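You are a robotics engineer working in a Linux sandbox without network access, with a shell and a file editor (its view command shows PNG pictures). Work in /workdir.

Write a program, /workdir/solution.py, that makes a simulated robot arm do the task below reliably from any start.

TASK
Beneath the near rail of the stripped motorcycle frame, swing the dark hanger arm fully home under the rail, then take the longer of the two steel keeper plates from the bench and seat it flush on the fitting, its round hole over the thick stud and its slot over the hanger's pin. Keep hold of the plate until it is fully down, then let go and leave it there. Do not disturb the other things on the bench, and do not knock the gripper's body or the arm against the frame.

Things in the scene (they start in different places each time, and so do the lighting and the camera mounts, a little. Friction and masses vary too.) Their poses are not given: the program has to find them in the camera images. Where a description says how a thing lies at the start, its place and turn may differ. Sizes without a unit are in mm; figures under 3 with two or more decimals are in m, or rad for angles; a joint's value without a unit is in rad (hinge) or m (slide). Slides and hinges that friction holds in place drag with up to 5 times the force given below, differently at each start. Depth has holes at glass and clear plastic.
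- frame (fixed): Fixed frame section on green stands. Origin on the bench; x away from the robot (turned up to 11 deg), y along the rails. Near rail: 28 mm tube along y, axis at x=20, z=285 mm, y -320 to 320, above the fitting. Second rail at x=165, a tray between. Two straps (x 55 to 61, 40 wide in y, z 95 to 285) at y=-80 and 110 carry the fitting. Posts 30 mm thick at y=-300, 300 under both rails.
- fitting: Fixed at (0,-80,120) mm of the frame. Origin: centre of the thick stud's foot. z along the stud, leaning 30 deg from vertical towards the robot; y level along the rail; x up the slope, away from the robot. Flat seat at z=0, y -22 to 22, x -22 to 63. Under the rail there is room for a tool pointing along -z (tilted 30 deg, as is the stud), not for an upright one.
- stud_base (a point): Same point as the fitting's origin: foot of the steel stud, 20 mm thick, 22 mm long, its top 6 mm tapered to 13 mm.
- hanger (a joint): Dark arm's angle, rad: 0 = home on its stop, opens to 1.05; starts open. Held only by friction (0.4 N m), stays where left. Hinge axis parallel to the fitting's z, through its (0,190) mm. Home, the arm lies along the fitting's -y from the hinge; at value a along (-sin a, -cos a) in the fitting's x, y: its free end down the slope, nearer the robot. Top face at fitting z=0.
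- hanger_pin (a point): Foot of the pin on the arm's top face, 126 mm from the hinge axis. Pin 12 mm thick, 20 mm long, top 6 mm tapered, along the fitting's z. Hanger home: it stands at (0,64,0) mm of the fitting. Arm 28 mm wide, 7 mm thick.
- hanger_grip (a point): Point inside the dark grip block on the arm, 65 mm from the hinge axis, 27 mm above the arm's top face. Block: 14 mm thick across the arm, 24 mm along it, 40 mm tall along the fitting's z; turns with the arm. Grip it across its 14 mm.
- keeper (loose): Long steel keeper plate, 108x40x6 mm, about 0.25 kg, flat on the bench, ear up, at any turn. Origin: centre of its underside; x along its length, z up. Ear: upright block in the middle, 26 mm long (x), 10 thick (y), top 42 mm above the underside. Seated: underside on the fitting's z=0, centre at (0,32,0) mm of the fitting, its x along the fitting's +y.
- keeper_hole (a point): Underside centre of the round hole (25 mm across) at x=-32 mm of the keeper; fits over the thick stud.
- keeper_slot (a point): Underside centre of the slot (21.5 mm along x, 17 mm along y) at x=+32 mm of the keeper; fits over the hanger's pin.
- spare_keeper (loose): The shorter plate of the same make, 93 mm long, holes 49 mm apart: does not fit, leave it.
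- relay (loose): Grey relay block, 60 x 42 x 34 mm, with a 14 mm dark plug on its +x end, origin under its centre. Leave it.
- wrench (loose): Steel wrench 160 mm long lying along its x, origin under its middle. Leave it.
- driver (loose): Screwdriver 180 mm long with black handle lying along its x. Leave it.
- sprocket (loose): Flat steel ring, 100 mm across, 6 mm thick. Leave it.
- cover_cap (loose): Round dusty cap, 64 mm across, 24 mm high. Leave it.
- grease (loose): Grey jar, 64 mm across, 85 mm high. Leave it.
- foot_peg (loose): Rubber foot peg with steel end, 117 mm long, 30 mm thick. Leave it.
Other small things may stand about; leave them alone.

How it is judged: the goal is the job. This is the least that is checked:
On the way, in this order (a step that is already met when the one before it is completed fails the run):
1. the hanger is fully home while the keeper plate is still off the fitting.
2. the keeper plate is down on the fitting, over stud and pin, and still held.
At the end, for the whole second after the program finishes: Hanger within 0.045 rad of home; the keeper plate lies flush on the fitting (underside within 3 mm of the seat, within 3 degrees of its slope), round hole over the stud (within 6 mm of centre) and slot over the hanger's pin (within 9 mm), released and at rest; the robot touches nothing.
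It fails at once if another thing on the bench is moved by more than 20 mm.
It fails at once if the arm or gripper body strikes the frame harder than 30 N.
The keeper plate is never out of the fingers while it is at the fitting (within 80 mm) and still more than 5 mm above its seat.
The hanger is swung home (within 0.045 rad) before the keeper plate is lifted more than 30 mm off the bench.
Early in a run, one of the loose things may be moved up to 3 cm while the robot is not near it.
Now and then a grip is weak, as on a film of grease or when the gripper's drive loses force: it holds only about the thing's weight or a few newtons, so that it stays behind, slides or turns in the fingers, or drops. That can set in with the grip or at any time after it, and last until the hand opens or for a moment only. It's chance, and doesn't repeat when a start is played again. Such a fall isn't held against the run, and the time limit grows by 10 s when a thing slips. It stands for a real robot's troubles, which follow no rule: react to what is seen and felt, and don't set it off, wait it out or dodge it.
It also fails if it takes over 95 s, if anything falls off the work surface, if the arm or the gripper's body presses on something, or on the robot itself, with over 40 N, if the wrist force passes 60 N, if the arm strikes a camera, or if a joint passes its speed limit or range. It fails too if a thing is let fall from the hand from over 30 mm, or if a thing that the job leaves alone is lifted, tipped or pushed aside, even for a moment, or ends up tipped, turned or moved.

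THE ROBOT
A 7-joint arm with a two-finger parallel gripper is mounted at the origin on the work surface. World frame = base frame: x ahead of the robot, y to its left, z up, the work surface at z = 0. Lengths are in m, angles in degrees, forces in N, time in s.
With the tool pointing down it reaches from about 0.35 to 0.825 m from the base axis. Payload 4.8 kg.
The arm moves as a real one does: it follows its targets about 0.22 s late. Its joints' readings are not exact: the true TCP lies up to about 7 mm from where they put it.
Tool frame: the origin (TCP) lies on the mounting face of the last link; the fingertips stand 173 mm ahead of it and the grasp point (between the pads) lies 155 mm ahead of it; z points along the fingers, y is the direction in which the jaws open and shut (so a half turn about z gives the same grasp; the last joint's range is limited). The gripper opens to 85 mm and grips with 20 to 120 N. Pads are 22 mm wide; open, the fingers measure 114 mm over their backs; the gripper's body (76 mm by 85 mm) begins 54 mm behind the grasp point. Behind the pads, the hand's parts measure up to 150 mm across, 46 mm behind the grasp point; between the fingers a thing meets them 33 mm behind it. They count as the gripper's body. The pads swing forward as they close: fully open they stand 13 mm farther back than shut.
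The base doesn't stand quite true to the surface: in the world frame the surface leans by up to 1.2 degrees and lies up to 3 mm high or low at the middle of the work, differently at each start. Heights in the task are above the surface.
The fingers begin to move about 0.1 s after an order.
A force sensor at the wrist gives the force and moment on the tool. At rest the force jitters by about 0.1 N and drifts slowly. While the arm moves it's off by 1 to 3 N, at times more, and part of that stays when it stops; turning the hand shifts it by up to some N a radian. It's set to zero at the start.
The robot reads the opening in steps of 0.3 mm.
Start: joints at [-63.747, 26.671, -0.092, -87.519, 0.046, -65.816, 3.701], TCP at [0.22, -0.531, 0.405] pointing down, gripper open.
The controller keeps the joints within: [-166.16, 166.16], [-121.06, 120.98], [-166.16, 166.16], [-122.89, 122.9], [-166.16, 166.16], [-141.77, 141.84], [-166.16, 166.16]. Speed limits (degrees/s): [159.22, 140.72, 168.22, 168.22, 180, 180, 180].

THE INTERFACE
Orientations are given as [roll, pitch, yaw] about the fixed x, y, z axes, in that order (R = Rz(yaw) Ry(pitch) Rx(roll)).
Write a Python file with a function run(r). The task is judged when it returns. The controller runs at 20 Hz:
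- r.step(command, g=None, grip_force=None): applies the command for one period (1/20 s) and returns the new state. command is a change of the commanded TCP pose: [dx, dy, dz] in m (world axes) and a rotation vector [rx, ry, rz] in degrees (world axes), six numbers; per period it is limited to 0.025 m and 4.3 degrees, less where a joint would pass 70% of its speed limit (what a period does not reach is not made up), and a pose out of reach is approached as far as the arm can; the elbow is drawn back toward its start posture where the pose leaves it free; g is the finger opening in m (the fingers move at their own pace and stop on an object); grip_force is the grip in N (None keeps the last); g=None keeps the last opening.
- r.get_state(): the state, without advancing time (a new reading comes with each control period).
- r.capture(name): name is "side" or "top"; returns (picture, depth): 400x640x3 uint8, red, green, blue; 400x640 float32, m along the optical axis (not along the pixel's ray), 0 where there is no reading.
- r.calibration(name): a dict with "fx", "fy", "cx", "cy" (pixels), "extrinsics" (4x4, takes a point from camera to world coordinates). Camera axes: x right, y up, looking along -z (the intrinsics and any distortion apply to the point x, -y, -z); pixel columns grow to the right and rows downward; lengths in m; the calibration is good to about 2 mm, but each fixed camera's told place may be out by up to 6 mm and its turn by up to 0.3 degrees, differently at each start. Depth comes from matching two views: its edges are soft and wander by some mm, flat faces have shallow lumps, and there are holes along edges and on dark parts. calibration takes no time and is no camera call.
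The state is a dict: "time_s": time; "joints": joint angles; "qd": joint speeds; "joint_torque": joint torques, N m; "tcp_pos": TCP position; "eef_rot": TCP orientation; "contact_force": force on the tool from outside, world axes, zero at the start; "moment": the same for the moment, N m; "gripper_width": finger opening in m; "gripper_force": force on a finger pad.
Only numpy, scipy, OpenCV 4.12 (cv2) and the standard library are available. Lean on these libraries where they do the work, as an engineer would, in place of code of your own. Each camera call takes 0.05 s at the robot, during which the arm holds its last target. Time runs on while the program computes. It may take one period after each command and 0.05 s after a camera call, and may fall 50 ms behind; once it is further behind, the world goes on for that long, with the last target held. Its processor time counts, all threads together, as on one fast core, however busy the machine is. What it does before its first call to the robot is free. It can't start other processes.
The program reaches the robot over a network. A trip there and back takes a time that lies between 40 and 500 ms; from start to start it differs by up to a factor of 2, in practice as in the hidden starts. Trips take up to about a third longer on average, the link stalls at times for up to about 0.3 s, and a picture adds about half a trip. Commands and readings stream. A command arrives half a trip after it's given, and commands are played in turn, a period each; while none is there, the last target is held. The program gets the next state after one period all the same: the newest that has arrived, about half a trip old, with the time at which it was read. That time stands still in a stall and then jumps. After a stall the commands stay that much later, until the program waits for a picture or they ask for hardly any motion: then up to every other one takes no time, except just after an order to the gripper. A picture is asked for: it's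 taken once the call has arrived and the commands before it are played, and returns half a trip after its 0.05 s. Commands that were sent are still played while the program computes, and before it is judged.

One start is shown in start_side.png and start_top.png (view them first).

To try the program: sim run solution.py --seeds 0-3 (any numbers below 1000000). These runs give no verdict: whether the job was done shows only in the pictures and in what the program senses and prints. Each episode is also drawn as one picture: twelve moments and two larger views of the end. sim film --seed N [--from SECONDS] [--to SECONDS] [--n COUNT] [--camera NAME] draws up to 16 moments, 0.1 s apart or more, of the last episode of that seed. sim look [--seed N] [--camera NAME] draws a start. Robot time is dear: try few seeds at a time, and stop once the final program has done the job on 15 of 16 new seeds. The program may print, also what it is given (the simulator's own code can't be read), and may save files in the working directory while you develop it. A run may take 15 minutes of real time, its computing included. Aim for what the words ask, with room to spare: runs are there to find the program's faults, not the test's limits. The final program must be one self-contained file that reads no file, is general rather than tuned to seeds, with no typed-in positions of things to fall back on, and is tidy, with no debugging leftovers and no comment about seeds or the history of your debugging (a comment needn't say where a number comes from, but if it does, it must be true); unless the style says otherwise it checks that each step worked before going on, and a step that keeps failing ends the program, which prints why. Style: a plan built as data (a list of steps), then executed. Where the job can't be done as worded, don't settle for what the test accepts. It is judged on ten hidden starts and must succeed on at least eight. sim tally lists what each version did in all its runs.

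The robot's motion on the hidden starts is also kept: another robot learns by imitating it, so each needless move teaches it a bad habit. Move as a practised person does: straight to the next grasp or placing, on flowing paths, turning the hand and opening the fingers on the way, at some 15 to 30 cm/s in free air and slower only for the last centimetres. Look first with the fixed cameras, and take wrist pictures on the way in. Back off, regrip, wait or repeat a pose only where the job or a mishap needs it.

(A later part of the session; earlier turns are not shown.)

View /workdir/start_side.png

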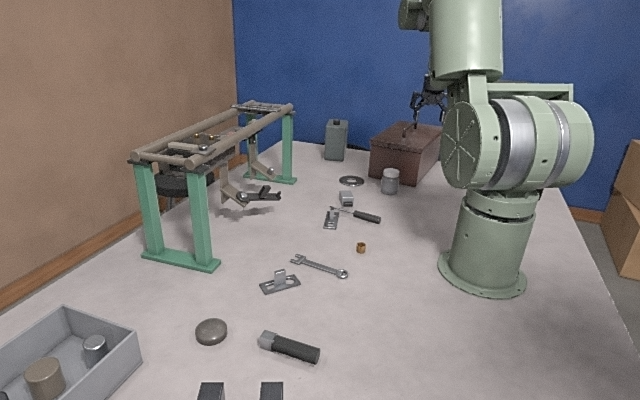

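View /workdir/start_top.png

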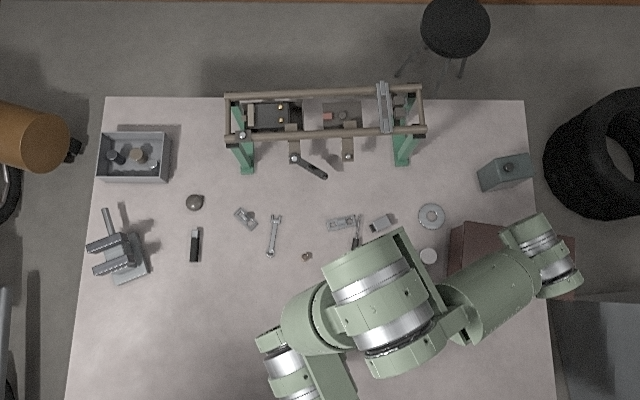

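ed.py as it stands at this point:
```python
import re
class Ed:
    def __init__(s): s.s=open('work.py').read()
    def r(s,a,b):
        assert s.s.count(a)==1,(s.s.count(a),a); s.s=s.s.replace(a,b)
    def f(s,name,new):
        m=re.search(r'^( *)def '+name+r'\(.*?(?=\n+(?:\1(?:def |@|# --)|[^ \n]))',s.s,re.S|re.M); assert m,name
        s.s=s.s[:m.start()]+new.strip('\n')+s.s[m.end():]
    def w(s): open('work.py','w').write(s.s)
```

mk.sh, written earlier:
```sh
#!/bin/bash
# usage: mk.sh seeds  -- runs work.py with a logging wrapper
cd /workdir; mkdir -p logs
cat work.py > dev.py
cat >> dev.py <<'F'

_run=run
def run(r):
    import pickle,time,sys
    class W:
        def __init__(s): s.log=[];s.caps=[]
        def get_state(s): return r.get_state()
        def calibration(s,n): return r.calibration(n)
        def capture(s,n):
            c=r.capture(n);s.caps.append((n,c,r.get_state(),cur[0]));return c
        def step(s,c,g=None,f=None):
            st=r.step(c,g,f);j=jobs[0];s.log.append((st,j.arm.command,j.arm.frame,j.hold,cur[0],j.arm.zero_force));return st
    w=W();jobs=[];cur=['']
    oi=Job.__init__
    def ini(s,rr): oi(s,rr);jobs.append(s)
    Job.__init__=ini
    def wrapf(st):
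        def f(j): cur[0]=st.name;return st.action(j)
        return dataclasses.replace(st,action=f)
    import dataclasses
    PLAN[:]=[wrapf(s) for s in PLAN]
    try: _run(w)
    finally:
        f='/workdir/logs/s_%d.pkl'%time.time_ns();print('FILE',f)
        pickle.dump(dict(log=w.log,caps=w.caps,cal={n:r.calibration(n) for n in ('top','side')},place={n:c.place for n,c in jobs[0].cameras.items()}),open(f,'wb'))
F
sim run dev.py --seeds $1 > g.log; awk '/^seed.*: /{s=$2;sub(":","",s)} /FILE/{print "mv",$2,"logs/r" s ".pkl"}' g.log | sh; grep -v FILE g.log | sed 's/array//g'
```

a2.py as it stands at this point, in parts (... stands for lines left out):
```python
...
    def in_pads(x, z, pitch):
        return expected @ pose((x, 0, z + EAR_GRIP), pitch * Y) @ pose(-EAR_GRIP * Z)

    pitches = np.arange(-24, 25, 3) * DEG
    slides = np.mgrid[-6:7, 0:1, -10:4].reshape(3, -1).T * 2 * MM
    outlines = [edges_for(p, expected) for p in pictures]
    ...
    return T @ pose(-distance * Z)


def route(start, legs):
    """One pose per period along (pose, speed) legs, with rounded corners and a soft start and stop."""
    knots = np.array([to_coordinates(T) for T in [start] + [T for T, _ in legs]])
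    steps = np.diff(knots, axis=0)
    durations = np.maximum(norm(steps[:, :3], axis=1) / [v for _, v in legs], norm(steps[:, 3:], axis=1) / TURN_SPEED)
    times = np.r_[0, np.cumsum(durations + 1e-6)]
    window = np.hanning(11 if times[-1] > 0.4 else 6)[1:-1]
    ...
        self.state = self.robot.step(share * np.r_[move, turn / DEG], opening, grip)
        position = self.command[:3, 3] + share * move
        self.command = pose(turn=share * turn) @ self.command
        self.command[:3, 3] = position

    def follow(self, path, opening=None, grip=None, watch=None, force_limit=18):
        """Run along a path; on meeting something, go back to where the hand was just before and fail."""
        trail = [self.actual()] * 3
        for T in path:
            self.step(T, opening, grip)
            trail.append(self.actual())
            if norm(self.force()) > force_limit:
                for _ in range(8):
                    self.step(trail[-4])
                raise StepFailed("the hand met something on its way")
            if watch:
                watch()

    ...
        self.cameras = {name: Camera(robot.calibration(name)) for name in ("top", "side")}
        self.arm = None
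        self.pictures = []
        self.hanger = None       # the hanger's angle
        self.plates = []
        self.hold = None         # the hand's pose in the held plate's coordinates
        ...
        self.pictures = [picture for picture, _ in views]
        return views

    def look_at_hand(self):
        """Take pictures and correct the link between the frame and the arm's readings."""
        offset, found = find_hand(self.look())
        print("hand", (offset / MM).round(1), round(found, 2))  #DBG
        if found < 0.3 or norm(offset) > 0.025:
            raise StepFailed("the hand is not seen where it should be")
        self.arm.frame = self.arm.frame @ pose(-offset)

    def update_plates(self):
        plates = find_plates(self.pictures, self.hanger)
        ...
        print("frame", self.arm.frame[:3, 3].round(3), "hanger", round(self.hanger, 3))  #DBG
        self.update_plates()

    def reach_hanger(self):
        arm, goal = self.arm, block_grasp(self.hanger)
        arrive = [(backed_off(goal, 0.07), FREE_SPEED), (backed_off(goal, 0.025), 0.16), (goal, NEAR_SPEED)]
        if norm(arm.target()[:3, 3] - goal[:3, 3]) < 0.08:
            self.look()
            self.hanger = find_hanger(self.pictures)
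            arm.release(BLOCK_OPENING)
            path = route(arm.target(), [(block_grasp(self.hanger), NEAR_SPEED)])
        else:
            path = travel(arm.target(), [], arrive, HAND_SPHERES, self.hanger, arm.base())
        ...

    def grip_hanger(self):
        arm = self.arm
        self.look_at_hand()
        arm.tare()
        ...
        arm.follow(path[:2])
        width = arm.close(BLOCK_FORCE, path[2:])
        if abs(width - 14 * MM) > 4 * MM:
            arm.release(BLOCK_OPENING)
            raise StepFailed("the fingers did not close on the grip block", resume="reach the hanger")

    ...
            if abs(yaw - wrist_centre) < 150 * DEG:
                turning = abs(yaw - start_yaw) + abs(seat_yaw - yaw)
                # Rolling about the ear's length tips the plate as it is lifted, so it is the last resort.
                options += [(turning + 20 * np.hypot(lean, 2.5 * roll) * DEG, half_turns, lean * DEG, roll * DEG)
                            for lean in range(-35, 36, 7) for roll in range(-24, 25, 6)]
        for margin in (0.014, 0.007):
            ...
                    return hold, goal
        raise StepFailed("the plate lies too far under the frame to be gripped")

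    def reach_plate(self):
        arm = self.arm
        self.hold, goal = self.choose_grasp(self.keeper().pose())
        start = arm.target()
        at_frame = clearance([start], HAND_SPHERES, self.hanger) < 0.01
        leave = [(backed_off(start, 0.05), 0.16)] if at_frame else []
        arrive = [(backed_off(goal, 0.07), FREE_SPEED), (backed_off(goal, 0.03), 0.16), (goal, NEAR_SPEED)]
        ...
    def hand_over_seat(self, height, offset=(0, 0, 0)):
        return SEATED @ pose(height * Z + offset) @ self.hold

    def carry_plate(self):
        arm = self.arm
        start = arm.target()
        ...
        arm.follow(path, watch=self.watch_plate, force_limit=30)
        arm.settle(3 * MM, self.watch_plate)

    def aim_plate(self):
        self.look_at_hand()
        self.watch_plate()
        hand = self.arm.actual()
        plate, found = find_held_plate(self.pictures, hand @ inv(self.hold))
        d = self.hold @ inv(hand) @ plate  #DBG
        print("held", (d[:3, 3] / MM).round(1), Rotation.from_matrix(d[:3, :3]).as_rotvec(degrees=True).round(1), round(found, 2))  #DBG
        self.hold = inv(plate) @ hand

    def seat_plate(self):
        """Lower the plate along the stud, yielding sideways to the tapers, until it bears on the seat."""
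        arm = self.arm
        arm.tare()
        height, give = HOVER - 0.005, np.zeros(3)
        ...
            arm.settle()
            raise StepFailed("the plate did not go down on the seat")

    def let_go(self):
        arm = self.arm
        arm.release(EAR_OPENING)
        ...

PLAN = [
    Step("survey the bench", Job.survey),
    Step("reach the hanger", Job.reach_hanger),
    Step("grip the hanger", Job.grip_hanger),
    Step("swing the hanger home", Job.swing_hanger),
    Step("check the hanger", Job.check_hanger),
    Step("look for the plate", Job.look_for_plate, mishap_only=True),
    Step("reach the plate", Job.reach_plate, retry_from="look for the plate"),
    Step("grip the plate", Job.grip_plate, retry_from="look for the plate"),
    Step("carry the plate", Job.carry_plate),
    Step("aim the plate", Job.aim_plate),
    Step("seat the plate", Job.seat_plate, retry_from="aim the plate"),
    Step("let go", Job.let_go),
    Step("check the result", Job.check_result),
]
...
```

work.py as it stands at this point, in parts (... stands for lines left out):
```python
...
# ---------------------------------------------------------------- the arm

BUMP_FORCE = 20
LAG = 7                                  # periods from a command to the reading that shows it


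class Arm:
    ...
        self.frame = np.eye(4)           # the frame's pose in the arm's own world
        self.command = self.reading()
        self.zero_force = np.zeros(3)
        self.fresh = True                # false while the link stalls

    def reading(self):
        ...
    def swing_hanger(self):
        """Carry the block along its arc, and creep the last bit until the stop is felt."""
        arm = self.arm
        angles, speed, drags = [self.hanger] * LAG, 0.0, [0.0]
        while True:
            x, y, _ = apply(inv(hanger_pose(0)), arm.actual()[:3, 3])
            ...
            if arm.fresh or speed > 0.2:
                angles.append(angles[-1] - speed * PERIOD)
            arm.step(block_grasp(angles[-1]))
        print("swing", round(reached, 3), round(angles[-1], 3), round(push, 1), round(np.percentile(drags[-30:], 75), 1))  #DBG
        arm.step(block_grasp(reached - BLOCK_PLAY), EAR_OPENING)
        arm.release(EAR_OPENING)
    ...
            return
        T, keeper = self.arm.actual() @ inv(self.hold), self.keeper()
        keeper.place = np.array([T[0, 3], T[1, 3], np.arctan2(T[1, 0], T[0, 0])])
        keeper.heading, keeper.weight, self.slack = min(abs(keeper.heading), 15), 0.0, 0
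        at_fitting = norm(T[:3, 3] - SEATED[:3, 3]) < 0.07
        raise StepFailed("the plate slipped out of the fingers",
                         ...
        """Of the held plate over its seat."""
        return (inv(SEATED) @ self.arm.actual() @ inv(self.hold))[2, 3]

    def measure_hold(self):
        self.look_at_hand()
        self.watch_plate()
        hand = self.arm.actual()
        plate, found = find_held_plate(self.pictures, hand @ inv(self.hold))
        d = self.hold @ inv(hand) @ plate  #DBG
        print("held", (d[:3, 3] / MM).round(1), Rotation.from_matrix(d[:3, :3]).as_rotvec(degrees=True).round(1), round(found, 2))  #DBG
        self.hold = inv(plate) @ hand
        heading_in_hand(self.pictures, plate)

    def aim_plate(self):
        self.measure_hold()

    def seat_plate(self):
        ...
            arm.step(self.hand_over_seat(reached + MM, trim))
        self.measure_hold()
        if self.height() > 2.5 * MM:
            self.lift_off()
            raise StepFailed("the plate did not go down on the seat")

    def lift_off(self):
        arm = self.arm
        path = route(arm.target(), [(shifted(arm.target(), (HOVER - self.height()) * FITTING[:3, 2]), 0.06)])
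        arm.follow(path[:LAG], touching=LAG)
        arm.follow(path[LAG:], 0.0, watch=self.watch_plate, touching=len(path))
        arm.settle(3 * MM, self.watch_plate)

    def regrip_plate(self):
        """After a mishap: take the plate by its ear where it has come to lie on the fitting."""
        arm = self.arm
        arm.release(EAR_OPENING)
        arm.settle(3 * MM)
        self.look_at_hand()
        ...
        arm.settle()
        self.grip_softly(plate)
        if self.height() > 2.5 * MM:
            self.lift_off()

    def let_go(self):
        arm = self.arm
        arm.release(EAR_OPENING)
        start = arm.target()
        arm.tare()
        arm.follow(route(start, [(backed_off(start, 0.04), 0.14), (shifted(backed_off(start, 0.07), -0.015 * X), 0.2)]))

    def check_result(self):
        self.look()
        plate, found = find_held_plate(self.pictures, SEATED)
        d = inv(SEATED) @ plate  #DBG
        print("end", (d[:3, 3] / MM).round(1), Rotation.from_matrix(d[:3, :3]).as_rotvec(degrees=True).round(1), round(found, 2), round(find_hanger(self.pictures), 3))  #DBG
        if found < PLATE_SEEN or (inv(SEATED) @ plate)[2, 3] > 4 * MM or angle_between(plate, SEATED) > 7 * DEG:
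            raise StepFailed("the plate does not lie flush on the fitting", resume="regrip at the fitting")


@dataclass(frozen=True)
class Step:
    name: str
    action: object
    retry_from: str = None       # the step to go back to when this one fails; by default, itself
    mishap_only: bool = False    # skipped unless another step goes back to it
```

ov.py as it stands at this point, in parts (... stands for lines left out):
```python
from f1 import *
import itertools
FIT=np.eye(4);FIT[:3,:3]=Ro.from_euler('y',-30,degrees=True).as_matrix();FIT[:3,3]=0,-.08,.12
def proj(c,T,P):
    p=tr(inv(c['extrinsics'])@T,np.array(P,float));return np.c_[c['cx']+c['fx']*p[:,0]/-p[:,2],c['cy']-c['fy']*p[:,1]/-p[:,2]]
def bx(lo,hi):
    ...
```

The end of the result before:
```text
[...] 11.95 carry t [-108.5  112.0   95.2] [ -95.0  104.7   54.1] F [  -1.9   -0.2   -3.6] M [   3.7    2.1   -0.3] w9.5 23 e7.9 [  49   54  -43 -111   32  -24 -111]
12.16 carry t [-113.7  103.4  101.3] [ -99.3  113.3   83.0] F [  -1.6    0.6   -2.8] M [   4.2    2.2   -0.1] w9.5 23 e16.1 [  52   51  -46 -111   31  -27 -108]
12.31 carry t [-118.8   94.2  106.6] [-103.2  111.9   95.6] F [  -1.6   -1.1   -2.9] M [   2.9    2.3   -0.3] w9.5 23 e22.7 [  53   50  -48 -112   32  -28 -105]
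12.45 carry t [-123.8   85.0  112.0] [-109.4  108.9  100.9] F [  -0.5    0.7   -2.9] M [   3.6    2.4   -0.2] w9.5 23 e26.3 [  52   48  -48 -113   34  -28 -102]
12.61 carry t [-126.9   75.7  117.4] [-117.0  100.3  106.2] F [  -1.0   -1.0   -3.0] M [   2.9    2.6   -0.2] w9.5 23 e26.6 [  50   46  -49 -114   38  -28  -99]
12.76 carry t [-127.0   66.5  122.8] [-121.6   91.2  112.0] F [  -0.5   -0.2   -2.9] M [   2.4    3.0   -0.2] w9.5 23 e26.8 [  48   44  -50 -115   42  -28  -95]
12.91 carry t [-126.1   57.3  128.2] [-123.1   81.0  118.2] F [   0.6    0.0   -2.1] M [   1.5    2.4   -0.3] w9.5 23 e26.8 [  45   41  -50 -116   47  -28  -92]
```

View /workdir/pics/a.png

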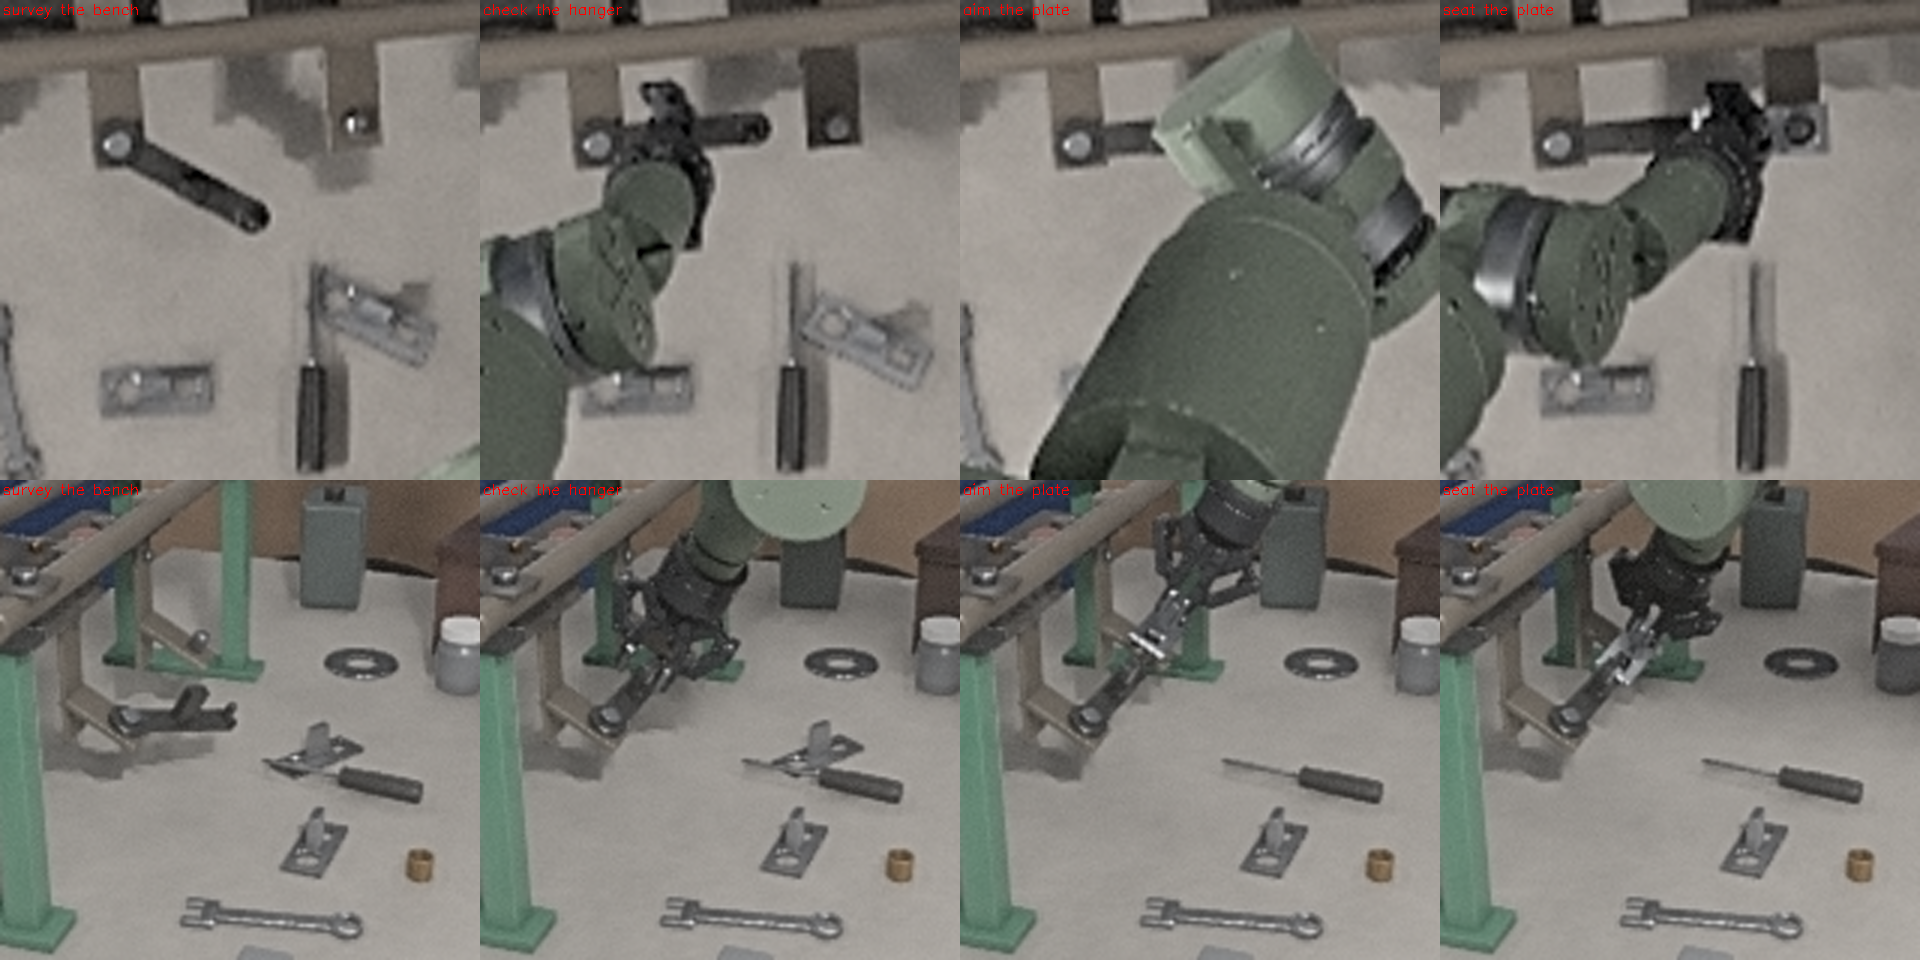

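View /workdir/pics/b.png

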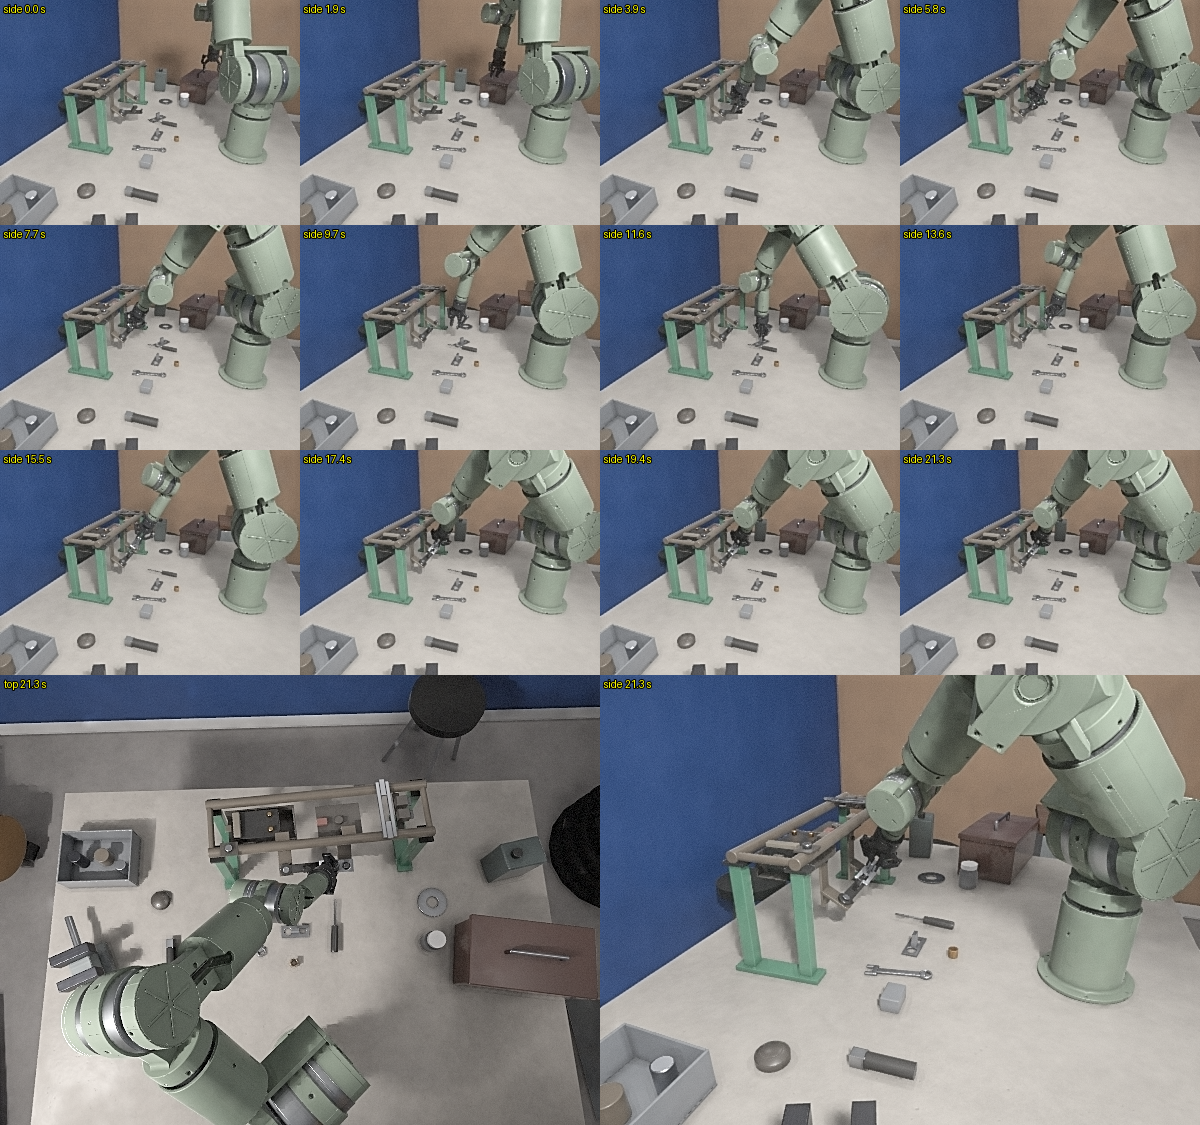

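```bash
cd /workdir; python3 - <<'E'
from ed import *
e=Ed()
e.s=re.sub(r'def heading_in_hand.*?return ahead - reverse\n\n\n','',e.s,count=1,flags=re.S)
e.f('find_hand','''
def find_hand(views, spread):
    """How far the hand stands from where it is believed to be, or None if too little of it shows.

    views are (picture, believed tool pose) pairs; spread is the error to be expected.
    """
    reference = views[-1][1]
    outlines, surface, radii = [], [], []
    for picture, tool in views:
        eye = picture.camera.eye(tool)
        edges = [tube_edges(z0 * Z, z1 * Z, radius, eye, 4 * MM) for radius, z0, z1 in (WRIST_TUBE, GRIPPER_BODY)]
        if np.hypot(*eye[:2]) > 0.7 * abs(eye[2]):
            rim = outline_edges(circle(0 * Z, FLANGE_RADIUS, 48), 4 * MM)
            edges.append(rim[rim[:, 0, :2] @ eye[:2] > 0.5 * FLANGE_RADIUS * norm(eye[:2])])
            local = apply(inv(tool), picture.points(2))
            for radius, z0, z1 in (WRIST_TUBE, GRIPPER_BODY):
                near = local[(local[:, 2] > z0 + 0.008) & (local[:, 2] < z1 - 0.008)
                             & (abs(np.hypot(local[:, 0], local[:, 1]) - radius) < 0.02)
                             & (abs(local[:, :2] @ [eye[1], -eye[0]]) < 0.65 * radius * norm(eye[:2]))]
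                surface.append(near)
                radii.append(np.full(len(near), radius))
        outlines.append((picture, apply(inv(reference) @ tool, np.vstack(edges))))
    if sum(map(len, surface)) < 15:
        return None
    surface, radii = np.vstack(surface), np.concatenate(radii)

    def depth_gaps(offset):
        return (norm((surface - offset @ reference[:3, :3])[:, :2], axis=1) - radii) / (6 * MM)

    coarse = spread * least_squares(lambda x: np.r_[depth_gaps(x * spread), x], np.zeros(3), loss="soft_l1", ftol=1e-3).x
    reaches = (4.0, 2.0, 1.0) if spread > 4 * MM else (2.0, 1.0)
    fine, found = fit_edges(outlines, lambda x: shifted(reference, coarse + x), [spread] * 3, reaches,
                            extra=lambda x: depth_gaps(coarse + x))
    print("hand", ((coarse + fine) / MM).round(1), found.round(2), len(surface))  #DBG
    return coarse + fine if found.max() > 0.35 and norm(coarse + fine) < 4 * spread else None
''')
e.f('look_at_hand','''
    def look_at_hand(self):
        """Take pictures and, if the hand shows in them, correct the link between the frame and the arm's readings."""
        offset = find_hand(self.look(), self.link_error)
        if offset is not None:
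            self.arm.frame = self.arm.frame @ pose(-offset)
            self.link_error = 2.5 * MM
''')
e.r("        self.hanger = None  ","        self.link_error = 6 * MM     # to be expected between the cameras and the arm's readings\n        self.hanger = None  ")
e.r("LAG = 7                                  # periods from a command to the reading that shows it\n","")
e.r("        self.fresh = True  ","        self.sent = deque(maxlen=20)     # the latest commands, newest first\n        self.lag = 7                     # periods from a command to the reading that shows it\n        self.fresh = True  ")
e.r("import itertools\n","import itertools\nfrom collections import deque\n")
e.r('''        self.command[:3, 3] = position
''','''        self.command[:3, 3] = position
        self.track_lag()

    def track_lag(self):
        """While the arm moves briskly, its reading tells which of the earlier commands it has got to."""
        def signature(T):
            return (T[:3] * [0.15, 0.15, 0.15, 1]).ravel()

        self.sent.appendleft(signature(self.command))
        nearest = int(norm(np.array(self.sent) - signature(self.reading()), axis=1).argmin())
        if self.fresh and 3 < nearest < len(self.sent) - 1 and norm(self.sent[nearest] - self.sent[nearest - 1]) > 5 * MM:
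            self.lag = nearest + 1
''')
e.r("[self.hanger] * LAG,","[self.hanger] * arm.sent.maxlen,")
e.s=e.s.replace("LAG","arm.lag")
e.r('''        arm.follow(path[:arm.lag], touching=arm.lag)
        arm.follow(path[arm.lag:], 0.0, watch=self.watch_plate, touching=arm.lag)
        arm.settle(3 * MM, self.watch_plate)
''','''        self.lift(path, touching=arm.lag)
''')
e.r('''    def carry_plate(self):''','''    def lift(self, path, touching):
        """Follow a path with the plate, tightening the grip once it is off what it lay on."""
        self.arm.follow(path[:8], touching=8)
        self.arm.follow(path[8:], 0.0, watch=self.watch_plate, touching=touching)
        self.arm.settle(3 * MM, self.watch_plate)

    def carry_plate(self):''')
e.f('lift_off','''
    def lift_off(self):
        start = self.arm.target()
        path = route(start, [(shifted(start, (HOVER - self.height()) * FITTING[:3, 2]), 0.06)])
        self.lift(path, touching=len(path))
''')
e.r('''    def seat_plate''','''    def seat_plate''')
e.r('''round(np.percentile(drags[-30:], 75), 1))  #DBG''','''round(np.percentile(drags[-30:], 75), 1), arm.lag)  #DBG''')
e.f('measure_hold','''
    def measure_hold(self):
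        """See how the plate sits in the fingers; if it is hidden, it is taken to sit as before."""
        self.look_at_hand()
        self.watch_plate()
        hand = self.arm.actual()
        plate, found = find_held_plate(self.pictures, hand @ inv(self.hold))
        d = self.hold @ inv(hand) @ plate  #DBG
        print("held", (d[:3, 3] / MM).round(1), Rotation.from_matrix(d[:3, :3]).as_rotvec(degrees=True).round(1), round(found, 2))  #DBG
        if found >= PLATE_SEEN:
            self.hold = inv(plate) @ hand
''')
e.f('aim_plate','''
    def aim_plate(self):
        """Small offsets are taken out on the way down; a plate that has slid or turned is levelled first."""
        arm = self.arm
        for _ in range(2):
            self.measure_hold()
            start, goal = arm.target(), self.hand_over_seat(HOVER)
            if norm(goal[:3, 3] - start[:3, 3]) < 0.009 and angle_between(start, goal) < 5 * DEG:
                return
            arm.follow(route(start, [(goal, 0.06)], turn_speed=25 * DEG), watch=self.watch_plate)
            arm.settle(watch=self.watch_plate)
''')
e.r("def route(start, legs):","def route(start, legs, turn_speed=TURN_SPEED):")
e.r("axis=1) / TURN_SPEED)","axis=1) / turn_speed)")
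e.r("np.arange(-24, 25, 3) * DEG","np.arange(-36, 37, 3) * DEG")
e.r("np.hypot(lean, 2.5 * roll)","np.hypot(lean, 1.4 * roll)")
e.r('''            self.lift_off()
            raise StepFailed("the plate did not go down on the seat")
''','''            self.lift_off()
            self.doubt_heading()
            raise StepFailed("the plate did not go down on the seat")

    def doubt_heading(self):
        """The slot does not pass over the stud: when misses outweigh what was seen, turn the plate end for end."""
        keeper = self.keeper()
        if abs(keeper.heading) > 15:
            keeper.heading = np.sign(keeper.heading) * 15
            return
        keeper.heading = -np.copysign(30, keeper.heading)
        self.hold = pose(turn=np.pi * Z) @ self.hold
        raise StepFailed("the plate may be the wrong way round", resume="carry the plate")
''')
e.r("min(abs(keeper.heading), 15), 0.0, 0","min(abs(keeper.heading), 20), 0.0, 0")
e.f('reach_hanger','''
    def leaving(self):
        """The first leg of a path: straight back, if the hand is in among the frame."""
        start = self.arm.target()
        return [(backed_off(start, 0.05), 0.16)] if clearance([start], HAND_SPHERES, self.hanger) < 0.012 else []

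    def reach(self, goal, opening):
        """Bring the open fingers around something, coming in along the tool's axis."""
        arm = self.arm
        if norm(arm.target()[:3, 3] - goal[:3, 3]) < 0.009:
            path = route(arm.target(), [(goal, 0.05)])
        else:
            arrive = [(backed_off(goal, 0.07), FREE_SPEED), (backed_off(goal, 0.028), 0.16), (goal, NEAR_SPEED)]
            path = travel(arm.target(), self.leaving(), arrive, HAND_SPHERES, self.hanger, arm.base())
        arm.tare()
        arm.follow(path, opening)
        arm.settle(3 * MM)

    def reach_hanger(self):
        self.reach(block_grasp(self.hanger), BLOCK_OPENING)

    def look_for_hanger(self):
        """After a mishap: let go of the hanger and see where it stands."""
        self.arm.release(BLOCK_OPENING)
        self.look_at_hand()
        self.hanger = find_hanger(self.pictures)
''')
e.r('''            arm.release(BLOCK_OPENING)
            raise StepFailed("the fingers did not close on the grip block", resume="reach the hanger")''','''            raise StepFailed("the fingers did not close on the grip block")''')
e.f('reach_plate','''
    def reach_plate(self):
        self.hold, goal = self.choose_grasp(self.keeper().pose())
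        self.reach(goal, EAR_OPENING)
''')
e.r('''    Step("reach the hanger", Job.reach_hanger),
    Step("grip the hanger", Job.grip_hanger),''','''    Step("look for the hanger", Job.look_for_hanger, mishap_only=True),
    Step("reach the hanger", Job.reach_hanger, retry_from="look for the hanger"),
    Step("grip the hanger", Job.grip_hanger, retry_from="look for the hanger"),''')
e.r('''Job.swing_hanger),''','''Job.swing_hanger, retry_from="look for the hanger"),''')
e.r('''    Step("let go", Job.let_go),''','''    Step("bring the hanger back", Job.rehome_hanger, mishap_only=True),
    Step("let go", Job.let_go),''')
e.r('''    def let_go(self):''','''    def rehome_hanger(self):
        """After a mishap: the plate is seated, but it has pushed the hanger off its stop."""
        self.reach_hanger()
        self.grip_hanger()
        self.swing_hanger()

    def let_go(self):''')
e.r('''resume="regrip at the fitting")


@data''','''resume="regrip at the fitting")
        self.hanger = find_hanger(self.pictures)
        if self.hanger > 0.035:
            raise StepFailed("the hanger has come off its stop", resume="bring the hanger back")


@data''')
e.w()
E
for s in 12 14 20 29; do ./mk.sh $s; done | grep -v '^    \[\|drawn\|printed\|^1 run'
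```

```text
seed 12: ran (26.82 s, 0.97 s of it while the program computed)
  peaks (forces smoothed over 0.04 s; joint_speed as a share of its limit): {'wrist_N': 24.88, 'joint_speed': 0.64}
    frame [0.545 0.172 0.003] hanger 0.652
    plates [(([  44.8, -485.8,  138.8]), 17, 9), (([-142. ,   46.2,   60. ]), -287, 3)]
    hand [4.2 5.1 0.6] [0.65 0.8 ] 145
    swing -0.003 -0.093 17.9 13.6 8
    hand [ 0.6 -0.2 -1.5] [0.74 0.77] 123
    hanger 0.036
    check the hanger: the hanger is not home
    hand [-0.9  0.9  1.2] [0.69 0.8 ] 128
    swing 0.005 -0.021 4.7 -0.1 8
    hand [ 0.3 -0.1 -0.4] [0.58 0.85] 115
    hanger 0.024
    plates [(([  30.7, -476.9,  139.2]), 37, 14), (([-141.9,   46.2,   59.7]), -491, 4)]
    grasp 1 0.0 0.0 0.014
    hand [ 0.3 -2.5  0.1] [0.27 0.84] 144
    held [4.4 1.2 1.9] [-0.  -0.5 -0.3] 0.76
    seat -0.0 [-1.5  3.1  0. ] [-2.2  9.8 14.9]
    end [-0.8  2.8 -1.2] [-0.2 -0.1  1.2] 0.7 0.013
    The hanger is home and the plate is seated.
seed 14: ran (31.87 s, 1.36 s of it while the program computed)
  peaks (forces smoothed over 0.04 s; joint_speed as a share of its limit): {'wrist_N': 52.2, 'joint_speed': 0.47}
    frame [ 0.609 -0.123  0.003] hanger 0.792
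    plates [(([-116.6, -105.1,  147.4]), 64, -6), (([-105.7,  376.3,   51.1]), -542, 21)]
    hand [5.1 3.9 1.4] [0.64 0.71] 81
    swing 0.034 -0.146 30.6 25.9 7
    hand [ 0.1  0.2 -0.2] [0.84 0.8 ] 77
    hanger 0.005
    plates [(([ -96.5, -112.5,  147.9]), 139, -16), (([-105.7,  376.3,   51.1]), -542, 21)]
    grasp 0 0.0 0.0 0.014
    hand [ 0.2 -2.8  1. ] [0.   0.91] 89
    held [ 2.3  0.2 -7.7] [-0.  -0.   0.2] 0.77
    hand [ 1.  -1.3 -0.1] [0.   0.86] 83
    held [-3.2  0.1  6.1] [-0.   6.3  0. ] 0.7
    end [2.3 1.  7.1] [ 0.1 -5.8 -1.4] 0.86 0.005
    check the result: the plate does not lie flush on the fitting
    hand [-1.1  0.9  1.1] [0.   0.97] 98
    hand [ 0.3  0.  -0.6] [0.   0.91] 87
    held [-0.5 -0.5 -2.1] [ 0.  -0.  -0.2] 0.68
    seat -0.1 [-0.2 -0.2  0. ] [ 1.2  0.4 17.7]
    end [-0.3  3.2  1.3] [-0.  -0.   0.3] 0.83 0.002
    The hanger is home and the plate is seated.
seed 20: ran (22.28 s, 0.88 s of it while the program computed)
  peaks (forces smoothed over 0.04 s; joint_speed as a share of its limit): {'wrist_N': 23.48, 'joint_speed': 0.58}
    frame [0.605 0.008 0.003] hanger 0.664
    plates [(([-156. ,  -16.2,  105. ]), -245, 4), (([-235.2, -353.5,   47.9]), 47, 7)]
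    hand [ 7.1 -4.7 -0.2] [0.34 0.87] 114
    swing -0.001 -0.084 11.6 7.2 7
    hand [-0.1  2.6  0.3] [0.36 0.74] 112
    hanger 0.005
    plates [(([-236.1, -377.9,   46.2]), 179, 44), (([-156. ,  -16.2,  105. ]), -245, 4)]
    grasp 0 0.0 0.0 0.014
    hand [ 0.  -1.9  1.6] [0.11 0.93] 113
    held [ 5.7  0.5 -4.8] [-0.   0.1 -0.2] 0.76
    seat -4.2 [-0.2  0.4  0. ] [ 2.2  0.4 25. ]
    end [ 0.1  2.4 -1.2] [-0. -0. -0.] 0.85 0.002
    The hanger is home and the plate is seated.
seed 29: ran (26.43 s, 0.9 s of it while the program computed)
  peaks (forces smoothed over 0.04 s; joint_speed as a share of its limit): {'wrist_N': 30.44, 'joint_speed': 0.69}
    frame [ 0.584 -0.001 -0.005] hanger 0.516
    plates [(([-14.5,  98.1,  23.4]), 114, -38), (([-229.8,  199.6,  162.3]), -472, 27)]
    hand [-0.3  5.5 -5.1] [0.26 0.78] 113
    swing 0.011 -0.051 16.8 12.7 8
    hand [ 0.6 -0.6  0.5] [0.46 0.92] 107
    hanger -0.0
    plates [(([-27. , 127.4,  22.6]), 218, -66), (([-229.8,  199.6,  162.3]), -472, 27)]
    grasp 1 35.0 0.0 0.007
    hand [ 0.8 -2.3 -1.3] [0.65 0.  ] 61
    held [ 1.6  0.2 -1.3] [-0.1 -0.1 -0. ] 0.65
    seat -1.1 [-0.1 -0.   0. ] [ 6.   3.4 30.3]
    end [-1.1  2.3 -2.9] [-0.   0.  -0.6] 0.65 0.006
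    The hanger is home and the plate is seated.
```

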